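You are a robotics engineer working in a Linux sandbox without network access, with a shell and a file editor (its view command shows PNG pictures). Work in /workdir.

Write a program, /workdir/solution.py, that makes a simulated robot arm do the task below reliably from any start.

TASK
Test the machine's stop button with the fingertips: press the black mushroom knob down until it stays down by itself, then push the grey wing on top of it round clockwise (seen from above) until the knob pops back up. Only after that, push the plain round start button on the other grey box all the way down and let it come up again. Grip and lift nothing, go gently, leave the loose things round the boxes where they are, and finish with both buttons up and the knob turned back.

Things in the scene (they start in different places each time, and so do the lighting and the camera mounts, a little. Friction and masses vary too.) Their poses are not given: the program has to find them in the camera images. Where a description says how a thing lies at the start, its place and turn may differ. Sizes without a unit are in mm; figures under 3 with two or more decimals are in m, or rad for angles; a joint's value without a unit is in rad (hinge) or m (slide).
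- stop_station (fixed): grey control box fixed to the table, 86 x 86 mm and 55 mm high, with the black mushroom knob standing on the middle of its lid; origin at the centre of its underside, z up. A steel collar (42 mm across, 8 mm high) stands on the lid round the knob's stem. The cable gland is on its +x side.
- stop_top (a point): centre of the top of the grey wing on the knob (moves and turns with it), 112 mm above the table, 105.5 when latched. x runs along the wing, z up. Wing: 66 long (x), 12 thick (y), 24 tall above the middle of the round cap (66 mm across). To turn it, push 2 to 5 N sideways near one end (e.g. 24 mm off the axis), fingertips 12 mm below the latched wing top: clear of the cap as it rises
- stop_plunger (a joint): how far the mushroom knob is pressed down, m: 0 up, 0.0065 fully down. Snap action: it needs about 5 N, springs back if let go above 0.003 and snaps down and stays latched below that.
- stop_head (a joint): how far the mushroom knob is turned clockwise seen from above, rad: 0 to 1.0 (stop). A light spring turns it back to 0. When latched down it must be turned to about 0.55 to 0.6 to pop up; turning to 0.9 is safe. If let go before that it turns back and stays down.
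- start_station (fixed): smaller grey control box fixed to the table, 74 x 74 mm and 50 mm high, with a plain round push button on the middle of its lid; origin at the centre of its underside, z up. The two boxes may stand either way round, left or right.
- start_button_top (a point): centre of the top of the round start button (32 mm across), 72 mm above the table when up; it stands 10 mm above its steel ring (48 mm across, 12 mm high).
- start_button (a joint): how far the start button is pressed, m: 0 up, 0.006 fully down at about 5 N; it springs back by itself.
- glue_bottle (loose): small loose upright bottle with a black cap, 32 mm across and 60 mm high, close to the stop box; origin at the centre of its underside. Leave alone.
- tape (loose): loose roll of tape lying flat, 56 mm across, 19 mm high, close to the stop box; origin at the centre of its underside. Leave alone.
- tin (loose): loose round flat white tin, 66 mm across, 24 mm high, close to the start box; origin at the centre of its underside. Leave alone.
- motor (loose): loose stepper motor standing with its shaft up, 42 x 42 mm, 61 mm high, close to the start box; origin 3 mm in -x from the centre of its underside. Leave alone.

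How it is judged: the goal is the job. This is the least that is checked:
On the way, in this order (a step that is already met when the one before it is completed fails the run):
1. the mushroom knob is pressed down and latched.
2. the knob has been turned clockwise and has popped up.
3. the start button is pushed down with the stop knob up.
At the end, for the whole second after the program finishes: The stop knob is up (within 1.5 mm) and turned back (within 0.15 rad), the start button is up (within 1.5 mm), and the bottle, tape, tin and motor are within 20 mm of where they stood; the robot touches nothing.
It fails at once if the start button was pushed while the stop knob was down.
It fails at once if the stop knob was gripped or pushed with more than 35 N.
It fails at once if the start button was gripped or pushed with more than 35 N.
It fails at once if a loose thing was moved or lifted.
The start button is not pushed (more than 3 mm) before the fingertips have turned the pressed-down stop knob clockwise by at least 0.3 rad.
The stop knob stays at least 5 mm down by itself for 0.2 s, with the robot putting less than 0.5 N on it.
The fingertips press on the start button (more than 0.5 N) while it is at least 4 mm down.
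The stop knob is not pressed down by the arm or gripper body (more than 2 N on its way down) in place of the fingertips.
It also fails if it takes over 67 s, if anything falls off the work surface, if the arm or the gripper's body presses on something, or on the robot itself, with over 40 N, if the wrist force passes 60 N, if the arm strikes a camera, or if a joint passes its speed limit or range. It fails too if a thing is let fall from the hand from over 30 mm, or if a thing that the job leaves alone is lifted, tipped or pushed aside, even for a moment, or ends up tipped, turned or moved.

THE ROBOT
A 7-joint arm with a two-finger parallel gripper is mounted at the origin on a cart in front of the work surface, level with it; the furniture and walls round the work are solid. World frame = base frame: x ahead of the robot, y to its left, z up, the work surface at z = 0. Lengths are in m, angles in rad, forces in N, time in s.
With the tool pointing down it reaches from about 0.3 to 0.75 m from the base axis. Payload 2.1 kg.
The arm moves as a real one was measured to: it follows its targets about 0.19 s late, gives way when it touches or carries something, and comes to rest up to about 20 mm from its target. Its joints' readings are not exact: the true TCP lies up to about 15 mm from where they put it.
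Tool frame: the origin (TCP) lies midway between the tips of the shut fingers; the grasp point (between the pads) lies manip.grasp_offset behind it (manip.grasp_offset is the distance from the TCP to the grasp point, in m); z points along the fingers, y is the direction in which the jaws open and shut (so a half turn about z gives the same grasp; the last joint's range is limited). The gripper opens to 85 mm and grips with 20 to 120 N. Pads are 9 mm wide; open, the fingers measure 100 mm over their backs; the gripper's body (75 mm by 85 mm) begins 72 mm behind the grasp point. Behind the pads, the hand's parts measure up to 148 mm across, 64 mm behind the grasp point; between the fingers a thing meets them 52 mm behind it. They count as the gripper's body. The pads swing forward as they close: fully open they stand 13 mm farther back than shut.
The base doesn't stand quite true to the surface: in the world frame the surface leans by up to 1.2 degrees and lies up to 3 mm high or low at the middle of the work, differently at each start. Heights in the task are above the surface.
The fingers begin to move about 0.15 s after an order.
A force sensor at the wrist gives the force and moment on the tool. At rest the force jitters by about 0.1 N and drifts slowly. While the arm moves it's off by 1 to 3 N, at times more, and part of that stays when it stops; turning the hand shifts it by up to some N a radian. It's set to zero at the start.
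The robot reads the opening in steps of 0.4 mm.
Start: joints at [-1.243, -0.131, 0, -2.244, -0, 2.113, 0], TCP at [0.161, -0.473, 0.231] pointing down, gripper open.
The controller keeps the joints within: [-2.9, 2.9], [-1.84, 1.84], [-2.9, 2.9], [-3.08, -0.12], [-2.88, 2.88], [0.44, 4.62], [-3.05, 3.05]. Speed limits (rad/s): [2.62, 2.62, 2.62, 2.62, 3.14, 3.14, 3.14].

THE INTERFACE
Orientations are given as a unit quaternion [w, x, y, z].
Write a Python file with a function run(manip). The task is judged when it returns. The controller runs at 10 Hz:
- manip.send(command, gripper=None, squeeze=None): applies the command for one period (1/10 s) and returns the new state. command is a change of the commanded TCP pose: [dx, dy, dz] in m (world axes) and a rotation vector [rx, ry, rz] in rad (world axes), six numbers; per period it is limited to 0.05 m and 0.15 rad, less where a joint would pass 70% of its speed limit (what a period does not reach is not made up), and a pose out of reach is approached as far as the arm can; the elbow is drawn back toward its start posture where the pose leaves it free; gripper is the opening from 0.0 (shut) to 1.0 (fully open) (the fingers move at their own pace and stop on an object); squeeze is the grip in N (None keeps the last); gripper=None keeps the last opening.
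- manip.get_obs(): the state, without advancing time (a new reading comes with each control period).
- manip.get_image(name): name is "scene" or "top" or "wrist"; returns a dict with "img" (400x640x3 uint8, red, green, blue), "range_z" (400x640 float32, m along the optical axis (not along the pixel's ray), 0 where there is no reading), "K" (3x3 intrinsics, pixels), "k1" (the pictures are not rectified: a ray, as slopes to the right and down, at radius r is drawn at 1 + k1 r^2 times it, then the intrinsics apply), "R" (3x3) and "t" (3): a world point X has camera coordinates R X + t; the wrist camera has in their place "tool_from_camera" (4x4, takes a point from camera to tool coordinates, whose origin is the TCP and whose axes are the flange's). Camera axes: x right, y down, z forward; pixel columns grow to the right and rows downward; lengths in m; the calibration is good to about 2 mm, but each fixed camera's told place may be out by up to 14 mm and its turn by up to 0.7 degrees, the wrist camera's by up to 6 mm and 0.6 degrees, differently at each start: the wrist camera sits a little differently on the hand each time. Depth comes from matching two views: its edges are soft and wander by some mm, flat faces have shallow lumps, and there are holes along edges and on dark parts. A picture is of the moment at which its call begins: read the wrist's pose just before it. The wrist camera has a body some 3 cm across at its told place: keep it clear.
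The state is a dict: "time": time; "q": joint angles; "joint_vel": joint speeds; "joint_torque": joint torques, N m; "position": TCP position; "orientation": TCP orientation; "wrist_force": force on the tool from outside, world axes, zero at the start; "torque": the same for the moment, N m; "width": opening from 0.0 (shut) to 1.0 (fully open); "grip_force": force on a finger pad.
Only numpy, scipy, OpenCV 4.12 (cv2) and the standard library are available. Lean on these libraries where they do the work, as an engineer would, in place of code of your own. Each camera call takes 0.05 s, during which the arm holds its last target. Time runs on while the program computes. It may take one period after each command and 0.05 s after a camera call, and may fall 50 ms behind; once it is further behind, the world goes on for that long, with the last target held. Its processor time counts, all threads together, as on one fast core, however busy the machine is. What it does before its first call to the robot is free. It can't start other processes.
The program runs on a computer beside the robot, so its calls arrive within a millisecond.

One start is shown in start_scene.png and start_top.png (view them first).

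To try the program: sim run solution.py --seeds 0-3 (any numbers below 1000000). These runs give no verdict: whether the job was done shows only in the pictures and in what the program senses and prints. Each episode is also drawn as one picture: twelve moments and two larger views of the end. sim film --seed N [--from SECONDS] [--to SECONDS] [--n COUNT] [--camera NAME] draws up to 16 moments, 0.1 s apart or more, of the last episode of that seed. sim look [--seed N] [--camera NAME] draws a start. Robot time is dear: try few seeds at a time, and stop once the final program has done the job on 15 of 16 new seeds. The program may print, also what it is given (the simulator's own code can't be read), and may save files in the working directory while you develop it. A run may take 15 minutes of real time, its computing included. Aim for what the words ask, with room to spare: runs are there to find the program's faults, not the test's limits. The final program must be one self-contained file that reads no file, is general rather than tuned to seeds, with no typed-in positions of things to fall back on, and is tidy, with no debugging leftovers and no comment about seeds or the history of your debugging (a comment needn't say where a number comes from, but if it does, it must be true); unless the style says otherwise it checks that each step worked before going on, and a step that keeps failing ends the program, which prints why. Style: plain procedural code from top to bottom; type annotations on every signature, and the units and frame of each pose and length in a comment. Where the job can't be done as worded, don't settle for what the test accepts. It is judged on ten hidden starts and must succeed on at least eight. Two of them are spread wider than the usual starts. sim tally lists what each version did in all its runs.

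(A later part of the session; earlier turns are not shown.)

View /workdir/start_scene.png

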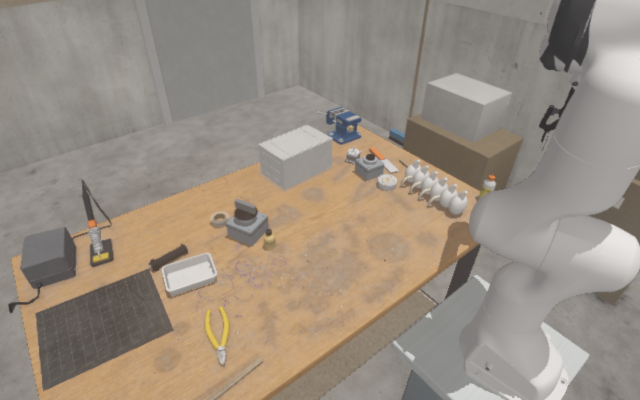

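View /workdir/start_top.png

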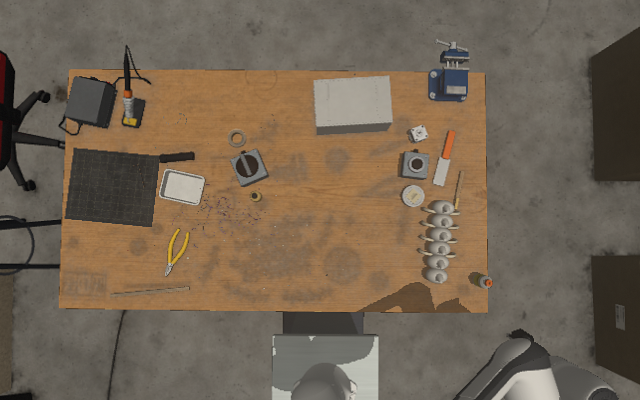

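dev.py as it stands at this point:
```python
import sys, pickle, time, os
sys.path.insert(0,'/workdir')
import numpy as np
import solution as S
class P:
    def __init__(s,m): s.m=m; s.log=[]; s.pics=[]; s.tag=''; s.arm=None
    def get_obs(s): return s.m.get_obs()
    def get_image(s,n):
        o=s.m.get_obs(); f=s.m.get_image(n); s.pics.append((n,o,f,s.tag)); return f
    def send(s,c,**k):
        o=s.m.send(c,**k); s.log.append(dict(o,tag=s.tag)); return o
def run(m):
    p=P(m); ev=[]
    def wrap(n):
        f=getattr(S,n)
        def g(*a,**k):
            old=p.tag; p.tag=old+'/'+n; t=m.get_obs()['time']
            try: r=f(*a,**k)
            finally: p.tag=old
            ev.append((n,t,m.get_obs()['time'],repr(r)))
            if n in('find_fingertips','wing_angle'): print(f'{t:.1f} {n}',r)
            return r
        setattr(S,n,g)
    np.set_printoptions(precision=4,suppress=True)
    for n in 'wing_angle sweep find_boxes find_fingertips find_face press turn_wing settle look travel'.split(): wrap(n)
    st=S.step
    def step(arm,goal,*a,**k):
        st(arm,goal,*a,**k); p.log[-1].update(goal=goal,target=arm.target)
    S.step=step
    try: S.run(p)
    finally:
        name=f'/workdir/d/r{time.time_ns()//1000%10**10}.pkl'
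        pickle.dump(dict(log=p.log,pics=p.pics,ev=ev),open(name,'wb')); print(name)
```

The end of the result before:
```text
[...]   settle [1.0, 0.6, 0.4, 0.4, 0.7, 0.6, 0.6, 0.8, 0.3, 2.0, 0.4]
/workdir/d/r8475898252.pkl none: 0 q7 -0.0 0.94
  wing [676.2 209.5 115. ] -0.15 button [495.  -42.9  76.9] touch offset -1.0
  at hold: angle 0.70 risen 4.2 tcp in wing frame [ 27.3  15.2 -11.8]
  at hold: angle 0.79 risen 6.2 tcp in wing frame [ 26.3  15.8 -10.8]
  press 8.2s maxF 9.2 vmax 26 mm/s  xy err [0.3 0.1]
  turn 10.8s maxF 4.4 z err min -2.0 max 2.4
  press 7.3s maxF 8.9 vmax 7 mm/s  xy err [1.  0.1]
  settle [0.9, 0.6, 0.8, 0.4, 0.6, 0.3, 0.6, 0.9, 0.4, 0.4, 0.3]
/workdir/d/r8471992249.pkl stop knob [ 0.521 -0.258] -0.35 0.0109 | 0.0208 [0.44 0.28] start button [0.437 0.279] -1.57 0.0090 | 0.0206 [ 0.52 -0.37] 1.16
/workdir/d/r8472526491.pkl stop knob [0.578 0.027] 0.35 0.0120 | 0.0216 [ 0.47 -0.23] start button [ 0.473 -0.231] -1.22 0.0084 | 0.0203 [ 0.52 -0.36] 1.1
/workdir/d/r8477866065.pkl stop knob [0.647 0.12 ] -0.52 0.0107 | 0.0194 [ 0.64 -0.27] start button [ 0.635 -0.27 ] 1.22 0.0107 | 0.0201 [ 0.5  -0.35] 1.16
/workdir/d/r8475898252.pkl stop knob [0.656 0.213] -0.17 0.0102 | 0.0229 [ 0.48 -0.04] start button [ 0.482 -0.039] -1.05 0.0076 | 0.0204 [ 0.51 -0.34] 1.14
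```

```bash
cd /workdir; cat > fa.py <<'E'
import sys; sys.path.insert(0,'/workdir')
import dev, solution as S, numpy as np
def run(m):
    tw=S.turn_wing; pr=S.press; n={'t':0,'p':0}
    def turn_wing(arm,w,z,a):   # first try: come down on top of the wing
        n['t']+=1
        if n['t']==1: w=S.Face(w.centre+0.02*np.array([np.sin(w.yaw),-np.cos(w.yaw),0]),w.yaw,w.height)
        r=tw(arm,w,z,a); print('turn try',n['t'],r); return r
    def press(arm,f,F):         # first start press too weak
        n['p']+=1
        r=pr(arm,f,3.0 if n['p']==2 else F); print('press',n['p'],r); return r
    S.turn_wing=turn_wing; S.press=press
    dev.run(m)
E
cat > fb.py <<'E'
import sys; sys.path.insert(0,'/workdir')
import dev, solution as S, numpy as np
def run(m):
    tw=S.turn_wing; b=S.bearing; n={'t':0,'b':0}
    def turn_wing(arm,w,z,a):   # first try: too short
        n['t']+=1
        r=tw(arm,w,z,0.35 if n['t']==1 else a); print('turn try',n['t'],r); return r
    def bearing(f):             # use the other end of the wing: half-turn of the hand
        n['b']+=1; return b(f)+(2.0 if n['b']==1 else 0)
    S.turn_wing=turn_wing; S.bearing=bearing
    dev.run(m)
E
sim run fa.py --seeds 5; sim run fb.py --seeds 7
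```

```text
seed 5: ran (51.13 s, 0.12 s of it while the program computed)
  peaks (forces smoothed over 0.04 s; joint_speed as a share of its limit): {'wrist_N': 11.86, 'joint_speed': 0.2}
  printed:
    3.7 find_fingertips [-0.0034 -0.0016  0.    ]
    press 1 0.10917618326906504
    stop knob latched, 6.5 mm down
    turn try 1 0.0
    24.1 wing_angle 0.743374043689752
    24.8 wing_angle 0.757273543782744
    25.4 wing_angle 0.8271116680569313
    turn try 2 0.8271116680569313
    wing turned 0.83 rad; knob now -0.1 mm down and turned -0.01 rad
    press 2 0.07470943246897455
    press 3 0.07212912744826783
    start button pushed 6.6 mm, now -0.0 mm down
    done
    /workdir/d/r8704633367.pkl
seed 5 drawn, picture: /workdir/pics/film_22_5.png
1 run
seed 7: ran (48.89 s, 0.19 s of it while the program computed)
  peaks (forces smoothed over 0.04 s; joint_speed as a share of its limit): {'wrist_N': 9.12, 'joint_speed': 0.44}
  printed:
    5.7 find_fingertips [0.0019 0.002  0.    ]
    stop knob latched, 6.7 mm down
    21.0 wing_angle 0.1507905568428174
    turn try 1 0.1507905568428174
    29.5 wing_angle 0.8389586012997337
    turn try 2 0.8389586012997337
    wing turned 0.84 rad; knob now 0.1 mm down and turned -0.01 rad
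    start button pushed 5.3 mm, now 0.0 mm down
    done
    /workdir/d/r8889005802.pkl
seed 7 drawn, picture: /workdir/pics/film_23_7.png
1 run
```

```bash
cd /workdir; cat solution.py; awk 'length>100' solution.py
```

```text
"""Test the stop button with the shut fingertips, then push the start button.

The top camera finds the two boxes roughly. The wrist camera, checked against the
fingertips it sees, measures each button from close by and shows whether a step worked.

Units are m, rad, N and s throughout. "World" is the base frame as the joint readings
give it, "tool" is the TCP frame, and a "height" is measured up from the table.
"""
from dataclasses import dataclass
from typing import Any

import cv2
import numpy as np
from scipy import ndimage
from scipy.spatial.transform import Rotation

PERIOD = 0.1                    # s, one command
UP = np.array([0.0, 0.0, 1.0])  # world
TRIES = 3                       # for each step

# The height map in which the boxes are sought.
MAP_CORNER = np.array([0.20, -0.66])  # m, world x and y of cell (0, 0)
MAP_SHAPE = (220, 440)                # cells along world x and y
CELL = 0.003                          # m
MODEL_HALF = 25                       # cells from a box model's centre to its edge
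BARE_STRIP = 0.016                    # m of table round a box that count in the match

# The shut fingertips.
PAD_HALF_WIDTH = 0.0045  # m, along tool x
SQUEEZE = 20.0           # N

# Moving.
TRAVEL_HEIGHT = 0.21          # m, TCP above the table between the boxes
VIEW_ABOVE = 0.055            # m, TCP above a thing looked at
VIEW_AHEAD = 0.025            # m along tool x, TCP past a thing looked at
REACH = 0.76                  # m from the base axis, farthest place to look from
HOVER = 0.016                 # m, TCP above a button before it feels its way down
NEAR, CLOSE = 0.007, 0.0025   # m, miss allowed before looking and before touching
FAST, SLOW = 0.22, 0.05       # m/s, mean TCP speeds in free air
CREEP, INCH = 0.012, 0.004    # m/s, feeling for a button and pushing it
YAW_SPEED = 0.6               # rad/s, mean
GAIN_P, GAIN_I = 0.4, 0.22    # position feedback, per period
MAX_TRIM = 0.03               # m along each world axis
CRASH_FORCE = 25.0            # N, change of wrist force that ends a free move

# Working the buttons.
TOUCH_FORCE = 2.5     # N
PRESS_FORCE = 8.0     # N, well over the 5 N that either button needs
PUSH_RADIUS = 0.024   # m, along the wing from the knob's axis
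PUSH_SIDE = 0.014     # m, TCP from the wing's middle plane: half the wing, half the tips
PUSH_DEPTH = 0.012    # m, TCP below the top of the latched wing
CLEAR_ANGLE = -0.4    # rad clockwise, where the tips stand clear of the resting wing
TURN_ANGLE = 0.8      # rad clockwise, between the release (0.6) and the stop (1.0)
TURN_SPEED = 0.45     # rad/s
TURN_FORCE = 12.0     # N, most that is put on the wing


@dataclass
class Arm:
    """The robot and what has been asked of it."""
    manip: Any
    obs: dict                # latest state
    target: np.ndarray       # m, world: commanded TCP position
    yaw: float               # rad about world z: commanded tool x, the hand pointing down
    goals: list[np.ndarray]  # m, world: where the TCP was wanted, one per period
    trim: np.ndarray         # m, world: offset of the target that makes up for friction
    tip_seen: np.ndarray     # m, tool: where the told camera mount puts the true TCP


@dataclass
class Face:
    """The flat top of the wing or of the start button."""
    centre: np.ndarray  # m, world
    yaw: float          # rad about world z, direction of its length
    height: float       # m above the table


@dataclass
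class Station:
    """A control box: a square lid, a disc on it (cap or ring), and a top face on that."""
    name: str
    side: float                    # m
    lid_height: float              # m above the table
    disc_diameter: float           # m
    disc_height: float             # m above the table
    top_size: tuple[float, float]  # m, length and width
    top_height: float              # m above the table, when up
    lowest_top: float              # m above the table, under which the top is not sought
    stroke: float                  # m


STOP = Station("stop knob", side=0.086, lid_height=0.055, disc_diameter=0.066,
               disc_height=0.085, top_size=(0.066, 0.012), top_height=0.112,
               lowest_top=0.100, stroke=0.0065)
START = Station("start button", side=0.074, lid_height=0.050, disc_diameter=0.048,
                disc_height=0.062, top_size=(0.032, 0.032), top_height=0.072,
                lowest_top=0.067, stroke=0.006)


# ---------------------------------------------------------------- seeing

def nearest_half_turn(yaw: float, near: float) -> float:
    """The yaw plus whole half turns that comes closest to near (both rad)."""
    return float(yaw + np.pi * np.round((near - yaw) / np.pi))


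def camera_points(frame: dict) -> np.ndarray:
    """One point per pixel (m, camera frame); NaN where there is no reading."""
    depth = np.where(frame["range_z"] > 0, frame["range_z"], np.nan)  # m
    rows, columns = np.indices(depth.shape, dtype=np.float32)
    pixels = np.dstack([columns, rows]).reshape(-1, 1, 2)
    slopes = cv2.undistortPoints(pixels, frame["K"], np.array([frame["k1"], 0, 0, 0]))
    return np.dstack([slopes.reshape(*depth.shape, 2) * depth[..., None], depth])


def tool_points(arm: Arm) -> np.ndarray:
    """A wrist picture as one point per pixel (m, tool frame by the told mount)."""
    frame = arm.manip.get_image("wrist")
    mount = frame["tool_from_camera"]
    return camera_points(frame) @ mount[:3, :3].T + mount[:3, 3]


def wrist_view(arm: Arm) -> tuple[np.ndarray, np.ndarray]:
    """A wrist picture as one point per pixel (m): in the tool frame and in the world."""
    obs = arm.manip.get_obs()
    points = tool_points(arm) - arm.tip_seen
    world_from_tool = Rotation.from_quat(obs["orientation"], scalar_first=True).as_matrix()
    return points, points @ world_from_tool.T + obs["position"]


def fit_table(points: np.ndarray) -> np.ndarray:
    """The plane z = a x + b y + c, as (a, b, c), that most points (m, world) lie on."""
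    if len(points) < 500:
        raise RuntimeError("the camera shows too little of the table")
    basis = np.c_[points[:, :2], np.ones(len(points))]
    plane = np.array([0.0, 0.0, np.median(points[:, 2])])
    for band in (0.02, 0.012, 0.008, 0.005):  # m
        inside = np.abs(basis @ plane - points[:, 2]) < band
        plane = np.linalg.lstsq(basis[inside], points[inside, 2], rcond=None)[0]
    return plane


def heights_over(table: np.ndarray, points: np.ndarray) -> np.ndarray:
    """Heights (m) of points (m, world) above the table plane."""
    return points[..., 2] - points[..., :2] @ table[:2] - table[2]


def height_map(frame: dict) -> tuple[np.ndarray, np.ndarray]:
    """Heights (m) on the world grid as a fixed camera sees them, and the table plane."""
    points = (camera_points(frame)[frame["range_z"] > 0] - frame["t"]) @ frame["R"]  # m, world
    cells = np.round((points[:, :2] - MAP_CORNER) / CELL).astype(int)
    keep = (cells >= 0).all(1) & (cells < MAP_SHAPE).all(1) & (points[:, 2] > -0.06)
    points, cells = points[keep], cells[keep]
    table = fit_table(points[::5])
    heights = np.full(MAP_SHAPE, -np.inf, np.float32)
    np.maximum.at(heights, tuple(cells.T), heights_over(table, points))
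    nearest = ndimage.distance_transform_edt(np.isinf(heights), return_distances=False,
                                             return_indices=True)
    return heights[tuple(nearest)], table


def box_model(station: Station, yaw: float) -> tuple[np.ndarray, np.ndarray]:
    """Height map (m) of the station turned by yaw (rad about world z).

    Also returns a mask of the box and the strip of bare table round it.
    """
    ahead, left = (np.indices((2 * MODEL_HALF + 1,) * 2) - MODEL_HALF) * CELL  # m, world axes
    x = np.abs(ahead * np.cos(yaw) + left * np.sin(yaw))  # m, box frame
    y = np.abs(left * np.cos(yaw) - ahead * np.sin(yaw))
    model = np.zeros(x.shape, np.float32)
    model[np.maximum(x, y) < station.side / 2] = station.lid_height
    model[np.hypot(x, y) < station.disc_diameter / 2] = station.disc_height
    length, width = station.top_size
    model[(np.hypot(x, y) < length / 2) & (y < width / 2)] = station.top_height
    mask = ndimage.distance_transform_edt(model == 0) * CELL <= BARE_STRIP
    return cv2.GaussianBlur(model, (0, 0), 1.0), mask.astype(np.float32)


def match_box(heights: np.ndarray, table: np.ndarray, station: Station) -> tuple[Face, float]:
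    """The station's top face where its model fits best, and the rms misfit (m)."""
    yaws = np.radians(np.arange(-90, 90, 10))
    costs = np.array([cv2.matchTemplate(heights, model, cv2.TM_SQDIFF, mask=mask) / mask.sum()
                      for model, mask in (box_model(station, yaw) for yaw in yaws)])
    best, *corner = np.unravel_index(costs.argmin(), costs.shape)
    place = MAP_CORNER + CELL * (np.array(corner) + MODEL_HALF)  # m, world x and y
    centre = np.r_[place, place @ table[:2] + table[2] + station.top_height]
    return Face(centre, yaws[best], station.top_height), float(np.sqrt(costs.min()))


def find_boxes(arm: Arm) -> tuple[Face, Face]:
    """The wing and the start button to within a few cm, from the top camera."""
    for _ in range(TRIES):
        heights, table = height_map(arm.manip.get_image("top"))
        wing, wing_misfit = match_box(heights, table, STOP)
        button, button_misfit = match_box(heights, table, START)
        apart = np.linalg.norm((wing.centre - button.centre)[:2])  # m
        if max(wing_misfit, button_misfit) < 0.02 and apart > (STOP.side + START.side) / 2:
            return wing, button
    raise RuntimeError("the top camera does not show both boxes")


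def find_fingertips(arm: Arm) -> np.ndarray:
    """Where the wrist camera sees the TCP (m, tool x and y); touch settles z later."""
    points = np.concatenate([tool_points(arm).reshape(-1, 3) for _ in range(3)])
    last_centimetre = (np.abs(points - [0.0, 0.0, -0.011]) < [0.018, 0.02, 0.005]).all(1)
    tips = points[last_centimetre]
    if len(tips) < 100:
        raise RuntimeError("the wrist camera does not show the shut fingertips")
    # The camera looks at the -x side of the pads.
    return np.array([np.median(tips[:, 0]) + PAD_HALF_WIDTH,
                     np.percentile(tips[:, 1], [10, 90]).mean(), 0.0])


def find_face(arm: Arm, station: Station, near: Face) -> Face | None:
    """The station's top face in one wrist picture, sought round where it is thought to be."""
    in_tool, points = wrist_view(arm)  # m: tool, world
    past_fingers = in_tool[..., 2] > 0.02
    distance = np.linalg.norm(points[..., :2] - near.centre[:2], axis=-1)  # m
    heights = heights_over(fit_table(points[past_fingers & (distance < 0.2)][::7]), points)

    mask = (past_fingers & (distance < 0.1) & (heights > station.lowest_top)
            & (heights < station.top_height + 0.006))
    solid = cv2.morphologyEx(mask.astype(np.uint8), cv2.MORPH_CLOSE, np.ones((5, 5), np.uint8))
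    solid = cv2.morphologyEx(solid, cv2.MORPH_OPEN, np.ones((5, 5), np.uint8))
    count, labels = cv2.connectedComponents(solid)
    faces = []
    for label in range(1, count):
        patch = mask & (labels == label)
        if patch.sum() < 300:
            continue
        level = np.percentile(heights[patch], 70)  # m
        top = patch & (np.abs(heights - level) < 0.003)
        mean, axes = cv2.PCACompute(points[top][:, :2], None)
        ends = np.percentile((points[top][:, :2] - mean) @ axes.T, [1, 99], axis=0)  # m, own axes
        centre = np.r_[mean[0] + ends.mean(0) @ axes, np.median(points[top][:, 2])]  # m, world
        # Soft edges and holes make a face look smaller than it is.
        shortfall = station.top_size - (ends[1] - ends[0])  # m
        inset = station.side / 2 - np.linalg.norm(points[..., :2] - centre[:2], axis=-1)  # m
        lid = heights[past_fingers & (inset > 0.002) & (inset < 0.008)]
        on_lid = np.count_nonzero(np.abs(lid - station.lid_height) < 0.004) > lid.size / 2
        if on_lid and (shortfall > -0.004).all() and (shortfall < 0.012).all():
            yaw = nearest_half_turn(np.arctan2(axes[0, 1], axes[0, 0]), near.yaw)
            faces.append(Face(centre, yaw, float(np.median(heights[top]))))
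    return min(faces, key=lambda face: np.linalg.norm(face.centre - near.centre), default=None)


def wing_angle(arm: Arm, latched: Face) -> float:
    """How far (rad clockwise) the wing beside the fingertips is turned; 0 if not seen."""
    in_tool, points = wrist_view(arm)  # m: tool, world
    offsets = points[in_tool[..., 0] < -0.016] - latched.centre  # m, world axes; fingers left out
    offsets = offsets[(np.linalg.norm(offsets[:, :2], axis=1) < STOP.top_size[0] / 2 + 0.005)
                      & (offsets[:, 2] > -0.004) & (offsets[:, 2] < STOP.stroke + 0.004)]
    if len(offsets) < 300:
        return 0.0
    top = offsets[np.abs(offsets[:, 2] - np.percentile(offsets[:, 2], 70)) < 0.002]
    _, axes = cv2.PCACompute(top[:, :2], None)
    yaw = nearest_half_turn(np.arctan2(axes[0, 1], axes[0, 0]), latched.yaw - TURN_ANGLE / 2)
    return latched.yaw - yaw


# ---------------------------------------------------------------- moving

def step(arm: Arm, goal: np.ndarray, turn: float = 0.0, feel: bool = False) -> None:
    """One period towards goal (m, world), turning the hand by turn (rad about world z).

    Feedback makes up for the joints' friction; with feel, the arm gives way in z.
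    """
    expected = np.mean(arm.goals[-4:-2], axis=0)  # m, world: the arm follows its goals late
    error = (expected - arm.obs["position"]) * [1.0, 1.0, 0.0 if feel else 1.0]
    arm.trim = np.clip(arm.trim + GAIN_I * error, -MAX_TRIM, MAX_TRIM)
    target = goal + arm.trim + GAIN_P * error
    arm.obs = arm.manip.send(np.r_[target - arm.target, turn * UP], gripper=0.0, squeeze=SQUEEZE)
    arm.target, arm.yaw = target, arm.yaw + turn
    arm.goals.append(goal)


def settle(arm: Arm, tolerance: float) -> None:
    """Hold the last goal until the TCP rests within tolerance (m) of it."""
    goal = arm.goals[-1]  # m, world
    for _ in range(25):
        before = arm.obs["position"]
        step(arm, goal)
        miss = np.linalg.norm(arm.obs["position"] - goal)  # m
        if miss < tolerance and np.linalg.norm(arm.obs["position"] - before) < 0.0007:
            return
    if miss > 3 * tolerance:
        raise RuntimeError(f"the arm stays {1000 * miss:.0f} mm from where it should be")


def move(arm: Arm, goal: np.ndarray, speed: float, yaw: float | None = None,
         max_force: float = CRASH_FORCE) -> bool:
    """Go straight to goal (m, world), turning the hand to point down at yaw (rad, world).

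    Stops and returns False if the wrist force changes by more than max_force (N).
    """
    start, start_yaw = arm.goals[-1], arm.yaw  # m, rad, world
    turn = 0.0 if yaw is None else yaw - start_yaw
    duration = max(np.linalg.norm(goal - start) / speed, abs(turn) / YAW_SPEED, 0.5)
    free_force = arm.obs["wrist_force"]
    for phase in np.linspace(0.0, np.pi, int(np.ceil(duration / PERIOD)) + 1)[1:]:
        share = (1.0 - np.cos(phase)) / 2
        step(arm, start + share * (goal - start), start_yaw + share * turn - arm.yaw)
        if np.linalg.norm(arm.obs["wrist_force"] - free_force) > max_force:
            return False
    return True


def go(arm: Arm, goal: np.ndarray, speed: float, yaw: float | None = None) -> None:
    """A move to goal (m, world) on which nothing should be in the way."""
    if not move(arm, goal, speed, yaw):
        raise RuntimeError("the hand ran into something")


def resting_force(arm: Arm) -> np.ndarray:
    """The wrist force (N, world) averaged while the arm holds still."""
    readings = []
    for _ in range(3):
        step(arm, arm.goals[-1])
        readings.append(arm.obs["wrist_force"])
    return np.mean(readings, axis=0)


def view_point(face: Face, yaw: float, above: float) -> np.ndarray:
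    """TCP place (m, world), above (m) the face, from which the fingers do not hide it."""
    point = face.centre + VIEW_AHEAD * np.array([np.cos(yaw), np.sin(yaw), 0.0]) + above * UP
    point[:2] *= min(1.0, REACH / np.linalg.norm(point[:2]))
    return point


def travel(arm: Arm, face: Face, yaw: float) -> None:
    """Rise clear of everything and cross to above the face, hand at yaw (rad, world)."""
    goal = view_point(face, yaw, TRAVEL_HEIGHT - face.height)  # m, world
    if arm.goals[-1][2] < goal[2]:
        go(arm, np.r_[arm.goals[-1][:2], goal[2]], FAST / 2)
    go(arm, goal, FAST, yaw)
    settle(arm, NEAR)


def look(arm: Arm, station: Station, near: Face, yaw: float, above: float = VIEW_ABOVE) -> Face:
    """Measure the station's top face from above (m) it, hand at yaw (rad, world)."""
    for attempt in range(TRIES):
        goal = view_point(near, yaw, above + 0.025 * attempt)  # m, world
        if np.linalg.norm(goal - arm.goals[-1]) > 0.001:
            go(arm, goal, FAST / 3, yaw)
            settle(arm, NEAR)
        face = find_face(arm, station, near) or find_face(arm, station, near)
        if face is not None:
            return face
    raise RuntimeError(f"the wrist camera does not show the {station.name}")


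# ---------------------------------------------------------------- the buttons

def press(arm: Arm, face: Face, force: float) -> float | None:
    """Push the middle of the face down with force (N) and let go.

    Returns the TCP's z (m, world) at the bottom, or None if nothing pushed back.
    """
    hover = face.centre + HOVER * UP  # m, world
    go(arm, hover, SLOW)
    settle(arm, CLOSE)
    free_force = resting_force(arm)
    touch, bottom = None, None  # m, world z of the TCP
    while arm.obs["position"][2] > face.centre[2] - 0.018 and arm.goals[-1][2] > hover[2] - 0.07:
        # Slowest within the stroke, so that the arm does not lunge when the knob snaps.
        in_stroke = touch is not None and arm.obs["position"][2] > touch - 0.004
        step(arm, arm.goals[-1] - (INCH if in_stroke else CREEP) * PERIOD * UP, feel=True)
        load = (arm.obs["wrist_force"] - free_force)[2]  # N
        if touch is None and load > TOUCH_FORCE:
            touch = arm.obs["position"][2]
        if load > force:
            for _ in range(3):
                step(arm, arm.goals[-1], feel=True)
            bottom = float(arm.obs["position"][2])
            break
    # Take the arm's give back out of the goal before the z feedback starts again.
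    while arm.goals[-1][2] < arm.obs["position"][2] + 0.004:
        step(arm, arm.goals[-1] + SLOW * PERIOD * UP, feel=True)
    go(arm, hover, SLOW)
    return bottom


def latch_knob(arm: Arm, raised: Face, yaw: float) -> tuple[Face, float]:
    """Press the knob until it stays down, hand at yaw (rad, world).

    Returns the latched wing and the TCP's z (m, world) when resting on it.
    """
    wing = raised
    for attempt in range(TRIES):
        bottom = press(arm, wing, PRESS_FORCE + 3.0 * attempt)
        wing = look(arm, STOP, wing, yaw)
        drop = raised.height - wing.height  # m
        if bottom is not None and drop > 0.005:
            print(f"stop knob latched, {1000 * drop:.1f} mm down")
            return wing, bottom
    raise RuntimeError("the stop knob does not stay down")


def push_point(wing: Face, angle: float, z: float) -> np.ndarray:
    """TCP place (m, world) at z that holds the wing turned clockwise by angle (rad)."""
    offset = Rotation.from_euler("z", wing.yaw - angle).apply([PUSH_RADIUS, PUSH_SIDE, 0.0])
    return np.r_[wing.centre[:2] + offset[:2], z]


def tip_angle(arm: Arm, wing: Face) -> float:
    """How far (rad clockwise) the tips would hold the wing turned, by the joint readings."""
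    offset = arm.obs["position"] - wing.centre  # m, world axes
    x, y, _ = Rotation.from_euler("z", -wing.yaw).apply(offset)  # m, frame of the resting wing
    return float(np.arcsin(min(1.0, PUSH_SIDE / np.hypot(x, y))) - np.arctan2(y, x))


def sweep(arm: Arm, wing: Face, z: float, start: float, end: float,
          free_force: np.ndarray) -> bool:
    """Carry the tips round the knob at z (m, world) from start to end (rad clockwise).

    Stops and returns False if the wrist force strays too far from free_force (N, world).
    """
    count = int(np.ceil(abs(end - start) / (TURN_SPEED * PERIOD)))
    for angle in np.r_[np.linspace(start, end, count + 1)[1:], [end] * 5]:
        step(arm, push_point(wing, angle, z))
        if np.linalg.norm(arm.obs["wrist_force"] - free_force) > TURN_FORCE:
            return False
    return True


def turn_wing(arm: Arm, wing: Face, top_z: float, wanted: float) -> float:
    """Push the wing round to wanted (rad clockwise) and ease it back; returns the angle seen.

    top_z (m, world) is the TCP's z when resting on the latched wing.
    """
    z = top_z - PUSH_DEPTH  # m, world
    seen = 0.0
    go(arm, push_point(wing, CLEAR_ANGLE, top_z + HOVER), SLOW)
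    settle(arm, CLOSE)
    if move(arm, push_point(wing, CLEAR_ANGLE, z), SLOW / 2, max_force=5.0):
        settle(arm, CLOSE)
        free_force = resting_force(arm)
        # Stop a little short, then add what the camera shows to be missing.
        angle, end = CLEAR_ANGLE, wanted - 0.03  # rad clockwise
        for _ in range(TRIES):
            free = sweep(arm, wing, z, angle, end, free_force)
            seen = wing_angle(arm, wing)
            angle, end = end, tip_angle(arm, wing) + wanted - seen
            if not free or not wanted / 2 < seen < wanted - 0.06:
                break
        if free and seen > wanted / 2:
            sweep(arm, wing, z, angle, CLEAR_ANGLE / 2, free_force)
    go(arm, np.r_[arm.obs["position"][:2], top_z + STOP.stroke + HOVER], SLOW)
    return seen


def release_knob(arm: Arm, raised: Face, wing: Face, top_z: float, yaw: float) -> None:
    """Turn the latched wing until the knob is back as it was when raised."""
    for attempt in range(TRIES):
        turned = turn_wing(arm, wing, top_z, TURN_ANGLE + 0.05 * attempt)
        wing = look(arm, STOP, wing, yaw)
        drop, twist = raised.height - wing.height, raised.yaw - wing.yaw  # m, rad clockwise
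        if abs(drop) < 0.0015 and abs(twist) < 0.15:
            print(f"wing turned {turned:.2f} rad; knob now {1000 * drop:.1f} mm down "
                  f"and turned {twist:.2f} rad")
            return
    raise RuntimeError("the stop knob does not pop up and turn back")


def push_start(arm: Arm, raised: Face, touch_offset: float, yaw: float) -> None:
    """Push the start button fully down and see it come up, hand at yaw (rad, world).

    touch_offset (m, world z) is the TCP's reading on a surface less the camera's.
    """
    button = raised
    for attempt in range(TRIES):
        bottom = press(arm, button, PRESS_FORCE + 3.0 * attempt)
        stroke = 0.0 if bottom is None else button.centre[2] + touch_offset - bottom  # m
        button = look(arm, START, button, yaw)
        drop = raised.height - button.height  # m
        if abs(stroke - START.stroke) < 0.0015 and abs(drop) < 0.0015:
            print(f"start button pushed {1000 * stroke:.1f} mm, now {1000 * drop:.1f} mm down")
            return
    raise RuntimeError("the start button does not go fully down and come up again")


def bearing(face: Face) -> float:
    """Direction (rad about world z) from the robot's base to the face."""
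    return float(np.arctan2(face.centre[1], face.centre[0]))


def do_job(arm: Arm) -> None:
    """Latch the stop knob, release it, then push the start button."""
    wing, button = find_boxes(arm)

    # The hand keeps one yaw at the knob: in line with the wing halfway through its turn.
    wing.yaw = nearest_half_turn(wing.yaw, bearing(wing) + TURN_ANGLE / 2)
    yaw = wing.yaw - TURN_ANGLE / 2
    travel(arm, wing, yaw)
    if arm.obs["width"] > 0.02:
        raise RuntimeError("the fingers do not shut")
    arm.tip_seen = find_fingertips(arm)
    wing = look(arm, STOP, wing, yaw, TRAVEL_HEIGHT - wing.height)
    yaw = wing.yaw - TURN_ANGLE / 2
    raised = look(arm, STOP, wing, yaw)
    latched, top_z = latch_knob(arm, raised, yaw)
    release_knob(arm, raised, latched, top_z, yaw)

    yaw = bearing(button)
    travel(arm, button, yaw)
    button = look(arm, START, button, yaw, TRAVEL_HEIGHT - button.height)
    button = look(arm, START, button, yaw)
    push_start(arm, button, top_z - latched.centre[2], yaw)


def run(manip: Any) -> None:
    """Do the job; if a step keeps failing, say why and draw the hand back."""
    obs = manip.get_obs()
    position = np.array(obs["position"])  # m, world
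    yaw = Rotation.from_quat(obs["orientation"], scalar_first=True).as_euler("xyz")[2]
    arm = Arm(manip, obs, position, yaw, goals=[position] * 4, trim=np.zeros(3),
              tip_seen=np.zeros(3))
    try:
        do_job(arm)
        print("done")
    except RuntimeError as reason:
        print(f"stopped: {reason}")
        move(arm, arm.obs["position"] + 0.04 * UP, SLOW, max_force=np.inf)
```

```bash
cd /workdir; python3 - <<'E'
s=open('solution.py').read()
def rep(a,b):
    global s
    assert s.count(a)==1,a
    s=s.replace(a,b)
rep('''    while arm.goals[-1][2] < arm.obs["position"][2] + 0.004:''','''    while arm.goals[-1][2] < min(arm.obs["position"][2] + 0.004, hover[2]):''')
rep('''    last_centimetre = (np.abs(points - [0.0, 0.0, -0.011]) < [0.018, 0.02, 0.005]).all(1)
    tips = points[last_centimetre]
''','''    middle, half_size = [0.0, 0.0, -0.011], [0.018, 0.02, 0.005]  # m, tool: a box round the pads
    tips = points[(np.abs(points - middle) < half_size).all(1)]
''')
rep("TURN_FORCE = 12.0     # N, most that is put on the wing","TURN_FORCE = 12.0     # N on the wing at which a turn is given up")
open('solution.py','w').write(s)
E
cat > a5.py <<'E'
import pickle,sys,glob,numpy as np,types
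from numpy import array
src=open('solution.py').read().replace("        if on_lid and","        if np.linalg.norm(mean[0]-near.centre[:2])<.03: DBG.append((station.name,np.mean(np.abs(lid - station.lid_height) < 0.004),*shortfall*1000))\n        if on_lid and")
S=types.ModuleType('S'); sys.modules['S']=S; S.DBG=[]; exec(src,S.__dict__); Face=S.Face
class M:
    def get_obs(s):return s.o
    def get_image(s,n):return s.f
for n in sorted(glob.glob('d/r*.pkl')):
    d=pickle.load(open(n,'rb')); tip=eval([e for e in d['ev'] if e[0]=='find_fingertips'][0][3])
    faces=[eval(e[3]) for e in d['ev'] if e[0]=='find_face']; w=[f for f in faces if f][0]; b=faces[-1]
    m=M(); arm=S.Arm(m,None,None,0,None,None,tip)
    for nm,m.o,m.f,tag in [p for p in d['pics'] if 'find_face' in p[3]]:
        r=S.find_face(arm,S.STOP,w) if np.linalg.norm(m.o['position'][:2]-w.centre[:2])<.08 else S.find_face(arm,S.START,b)
        if r is None: print('none',n)
for k in('stop knob','start button'):
    a=np.array([x[1:] for x in S.DBG if x[0]==k]);print(k,len(a),a.min(0).round(2),np.median(a,0).round(2),a.max(0).round(2))
E
python3 a5.py
```

```text
stop knob 74 [0.72 4.2  0.82] [0.84 5.66 1.6 ] [0.9  7.1  2.44]
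start button 56 [0.94 2.37 3.41] [0.99 3.47 4.6 ] [1.   5.44 7.36]
```

```bash
cd /workdir; sim run solution.py --seeds 2000-2003 && sim run solution.py --seeds 2004-2007
```

```text
seed 2000: ran (40.55 s, 0.15 s of it while the program computed)
  peaks (forces smoothed over 0.04 s; joint_speed as a share of its limit): {'wrist_N': 9.16, 'joint_speed': 0.21}
  printed:
    stop knob latched, 6.5 mm down
    wing turned 0.91 rad; knob now -0.1 mm down and turned -0.00 rad
    start button pushed 6.0 mm, now -0.1 mm down
    done
seed 2001: ran (40.97 s, 0.17 s of it while the program computed)
  peaks (forces smoothed over 0.04 s; joint_speed as a share of its limit): {'wrist_N': 10.48, 'joint_speed': 0.27}
  printed:
    stop knob latched, 6.8 mm down
    wing turned 0.92 rad; knob now 0.1 mm down and turned -0.01 rad
    start button pushed 5.6 mm, now 0.0 mm down
    done
seed 2002: ran (43.88 s, 0.17 s of it while the program computed)
  peaks (forces smoothed over 0.04 s; joint_speed as a share of its limit): {'wrist_N': 9.96, 'joint_speed': 0.21}
  printed:
    stop knob latched, 6.6 mm down
    wing turned 0.79 rad; knob now -0.0 mm down and turned -0.00 rad
    start button pushed 6.1 mm, now -0.0 mm down
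    done
seed 2003: ran (38.17 s, 0.17 s of it while the program computed)
  peaks (forces smoothed over 0.04 s; joint_speed as a share of its limit): {'wrist_N': 10.22, 'joint_speed': 0.16}
  printed:
    stop knob latched, 6.4 mm down
    wing turned 0.88 rad; knob now -0.1 mm down and turned 0.00 rad
    start button pushed 5.6 mm, now -0.1 mm down
    done
seed 2000 drawn, picture: /workdir/pics/film_27_2000.png
seed 2001 drawn, picture: /workdir/pics/film_27_2001.png
seed 2002 drawn, picture: /workdir/pics/film_27_2002.png
seed 2003 drawn, picture: /workdir/pics/film_27_2003.png
4 run
seed 2004: ran (37.7 s, 0.2 s of it while the program computed)
  peaks (forces smoothed over 0.04 s; joint_speed as a share of its limit): {'wrist_N': 9.0, 'joint_speed': 0.19}
  printed:
    stop knob latched, 6.6 mm down
    wing turned 0.91 rad; knob now -0.1 mm down and turned -0.01 rad
    start button pushed 6.0 mm, now -0.1 mm down
    done
seed 2005: ran (42.01 s, 0.21 s of it while the program computed)
  peaks (forces smoothed over 0.04 s; joint_speed as a share of its limit): {'wrist_N': 9.34, 'joint_speed': 0.26}
  printed:
    stop knob latched, 6.5 mm down
    wing turned 0.89 rad; knob now -0.0 mm down and turned -0.00 rad
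    start button pushed 6.2 mm, now 0.0 mm down
    done
seed 2006: ran (40.92 s, 0.22 s of it while the program computed)
  peaks (forces smoothed over 0.04 s; joint_speed as a share of its limit): {'wrist_N': 9.68, 'joint_speed': 0.36}
  printed:
    stop knob latched, 6.6 mm down
    wing turned 0.80 rad; knob now -0.0 mm down and turned -0.01 rad
    start button pushed 6.3 mm, now 0.0 mm down
    done
seed 2007: ran (37.23 s, 0.23 s of it while the program computed)
  peaks (forces smoothed over 0.04 s; joint_speed as a share of its limit): {'wrist_N': 8.64, 'joint_speed': 0.18}
  printed:
    stop knob latched, 6.5 mm down
    wing turned 0.86 rad; knob now -0.0 mm down and turned -0.01 rad
    start button pushed 6.0 mm, now 0.1 mm down
    done
seed 2004 drawn, picture: /workdir/pics/film_31_2004.png
seed 2005 drawn, picture: /workdir/pics/film_31_2005.png
seed 2006 drawn, picture: /workdir/pics/film_31_2006.png
seed 2007 drawn, picture: /workdir/pics/film_31_2007.png
4 run
```

```bash
cd /workdir; sim run solution.py --seeds 2008-2011 && sim run solution.py --seeds 2012-2015; sim tally solution.py
```

View /workdir/pics/film_27_2001.png

```text
seed 2008: ran (40.96 s, 0.16 s of it while the program computed)
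  peaks (forces smoothed over 0.04 s; joint_speed as a share of its limit): {'wrist_N': 10.14, 'joint_speed': 0.23}
  printed:
    stop knob latched, 6.5 mm down
    wing turned 0.84 rad; knob now -0.0 mm down and turned 0.00 rad
    start button pushed 6.3 mm, now 0.0 mm down
    done
seed 2009: ran (41.88 s, 0.13 s of it while the program computed)
  peaks (forces smoothed over 0.04 s; joint_speed as a share of its limit): {'wrist_N': 10.39, 'joint_speed': 0.4}
  printed:
    stop knob latched, 6.6 mm down
    wing turned 0.75 rad; knob now 0.0 mm down and turned -0.00 rad
    start button pushed 6.4 mm, now 0.0 mm down
    done
seed 2010: ran (39.25 s, 0.15 s of it while the program computed)
  peaks (forces smoothed over 0.04 s; joint_speed as a share of its limit): {'wrist_N': 9.21, 'joint_speed': 0.28}
  printed:
    stop knob latched, 6.6 mm down
    wing turned 0.84 rad; knob now 0.0 mm down and turned -0.02 rad
    start button pushed 6.5 mm, now -0.0 mm down
    done
seed 2011: ran (38.22 s, 0.12 s of it while the program computed)
  peaks (forces smoothed over 0.04 s; joint_speed as a share of its limit): {'wrist_N': 9.11, 'joint_speed': 0.18}
  printed:
    stop knob latched, 6.6 mm down
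    wing turned 0.85 rad; knob now 0.1 mm down and turned -0.01 rad
    start button pushed 6.1 mm, now 0.0 mm down
    done
seed 2008 drawn, picture: /workdir/pics/film_35_2008.png
seed 2009 drawn, picture: /workdir/pics/film_35_2009.png
seed 2010 drawn, picture: /workdir/pics/film_35_2010.png
seed 2011 drawn, picture: /workdir/pics/film_35_2011.png
4 run
seed 2012: ran (40.58 s, 0.28 s of it while the program computed)
  peaks (forces smoothed over 0.04 s; joint_speed as a share of its limit): {'wrist_N': 9.73, 'joint_speed': 0.32}
  printed:
    stop knob latched, 6.6 mm down
    wing turned 0.77 rad; knob now 0.1 mm down and turned -0.01 rad
    start button pushed 6.2 mm, now -0.0 mm down
    done
seed 2013: ran (37.78 s, 0.18 s of it while the program computed)
  peaks (forces smoothed over 0.04 s; joint_speed as a share of its limit): {'wrist_N': 9.13, 'joint_speed': 0.19}
  printed:
    stop knob latched, 6.6 mm down
    wing turned 0.84 rad; knob now 0.0 mm down and turned -0.00 rad
    start button pushed 5.7 mm, now 0.0 mm down
    done
seed 2014: ran (40.86 s, 0.16 s of it while the program computed)
  peaks (forces smoothed over 0.04 s; joint_speed as a share of its limit): {'wrist_N': 10.03, 'joint_speed': 0.31}
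  printed:
    stop knob latched, 6.6 mm down
    wing turned 0.70 rad; knob now -0.0 mm down and turned 0.00 rad
    start button pushed 6.3 mm, now 0.0 mm down
    done
seed 2015: ran (40.42 s, 0.32 s of it while the program computed)
  peaks (forces smoothed over 0.04 s; joint_speed as a share of its limit): {'wrist_N': 9.5, 'joint_speed': 0.27}
  printed:
    stop knob latched, 6.5 mm down
    wing turned 0.90 rad; knob now -0.1 mm down and turned 0.00 rad
    start button pushed 5.5 mm, now -0.0 mm down
    done
seed 2012 drawn, picture: /workdir/pics/film_39_2012.png
seed 2013 drawn, picture: /workdir/pics/film_39_2013.png
seed 2014 drawn, picture: /workdir/pics/film_39_2014.png
seed 2015 drawn, picture: /workdir/pics/film_39_2015.png
4 run
version 1, dump.py: 4 runs, on seeds 0-3; peak wrist force 0 N, highest fall 0 mm, largest shift of a thing to be left alone 0 mm
version 2, ex1.py: 1 runs, on seeds 1; peak wrist force 1 N, highest fall 0 mm, largest shift of a thing to be left alone 0 mm
version 3, dev.py: 1 runs, on seeds 1; peak wrist force 10 N, highest fall 0 mm, largest shift of a thing to be left alone 0 mm
version 4, dev.py: 3 runs, on seeds 2-4; peak wrist force 11 N, highest fall 0 mm, largest shift of a thing to be left alone 0 mm
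version 5, dev.py: 12 runs, on seeds 4-9,109,111,122,125; peak wrist force 11 N, highest fall 0 mm, largest shift of a thing to be left alone 0 mm
version 6, fa.py: 1 runs, on seeds 5; peak wrist force 12 N, highest fall 0 mm, largest shift of a thing to be left alone 0 mm
version 7, fb.py: 1 runs, on seeds 7; peak wrist force 9 N, highest fall 0 mm, largest shift of a thing to be left alone 0 mm
version 8, solution.py as it stands: 16 runs, on seeds 2000-2015; peak wrist force 10 N, highest fall 0 mm, largest shift of a thing to be left alone 0 mm
```

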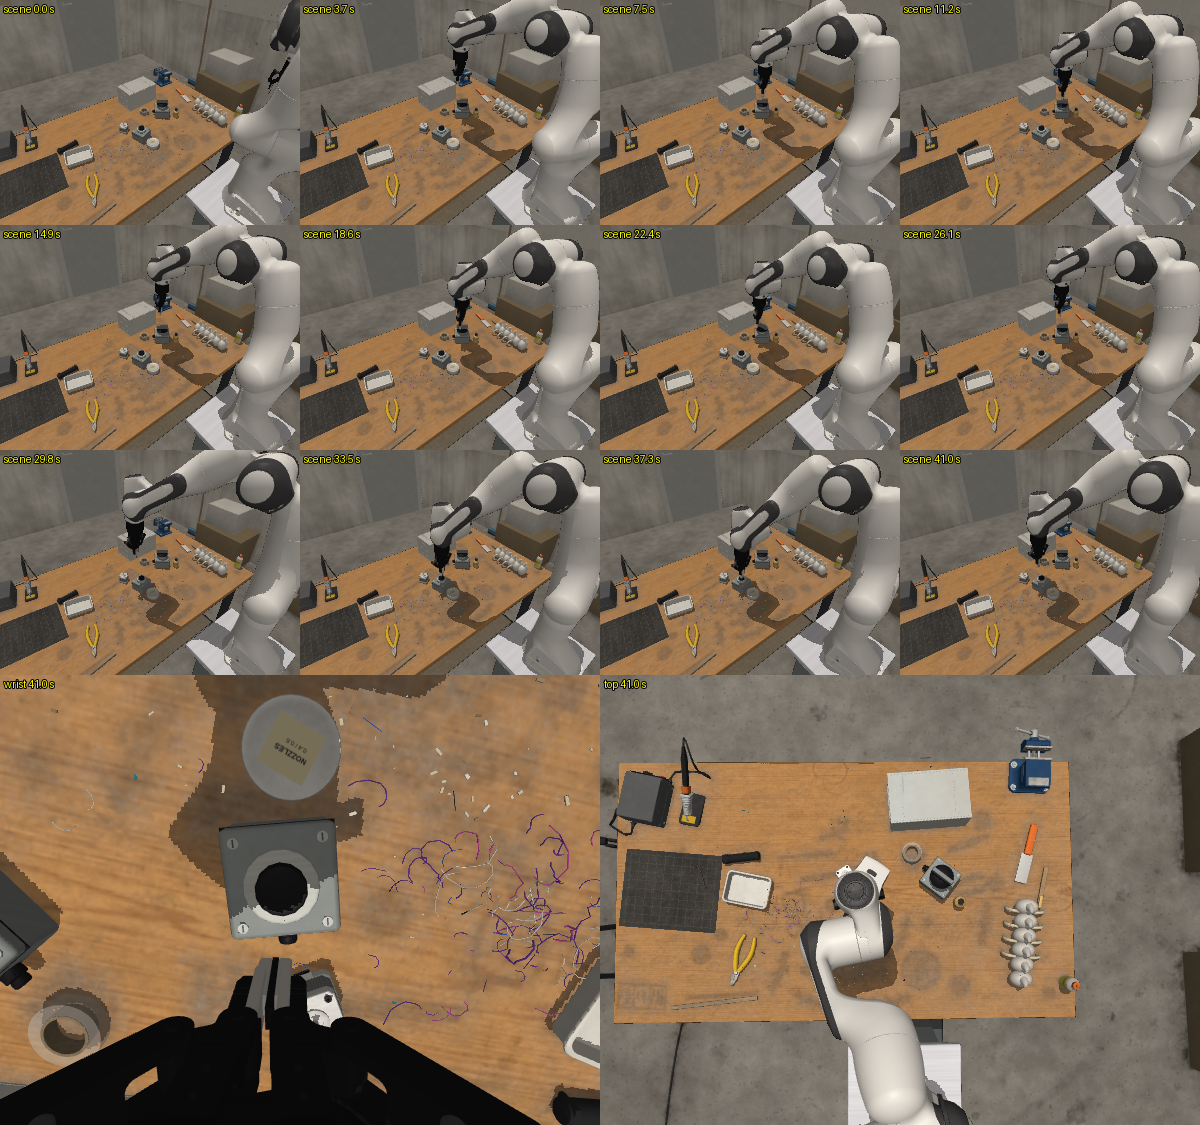

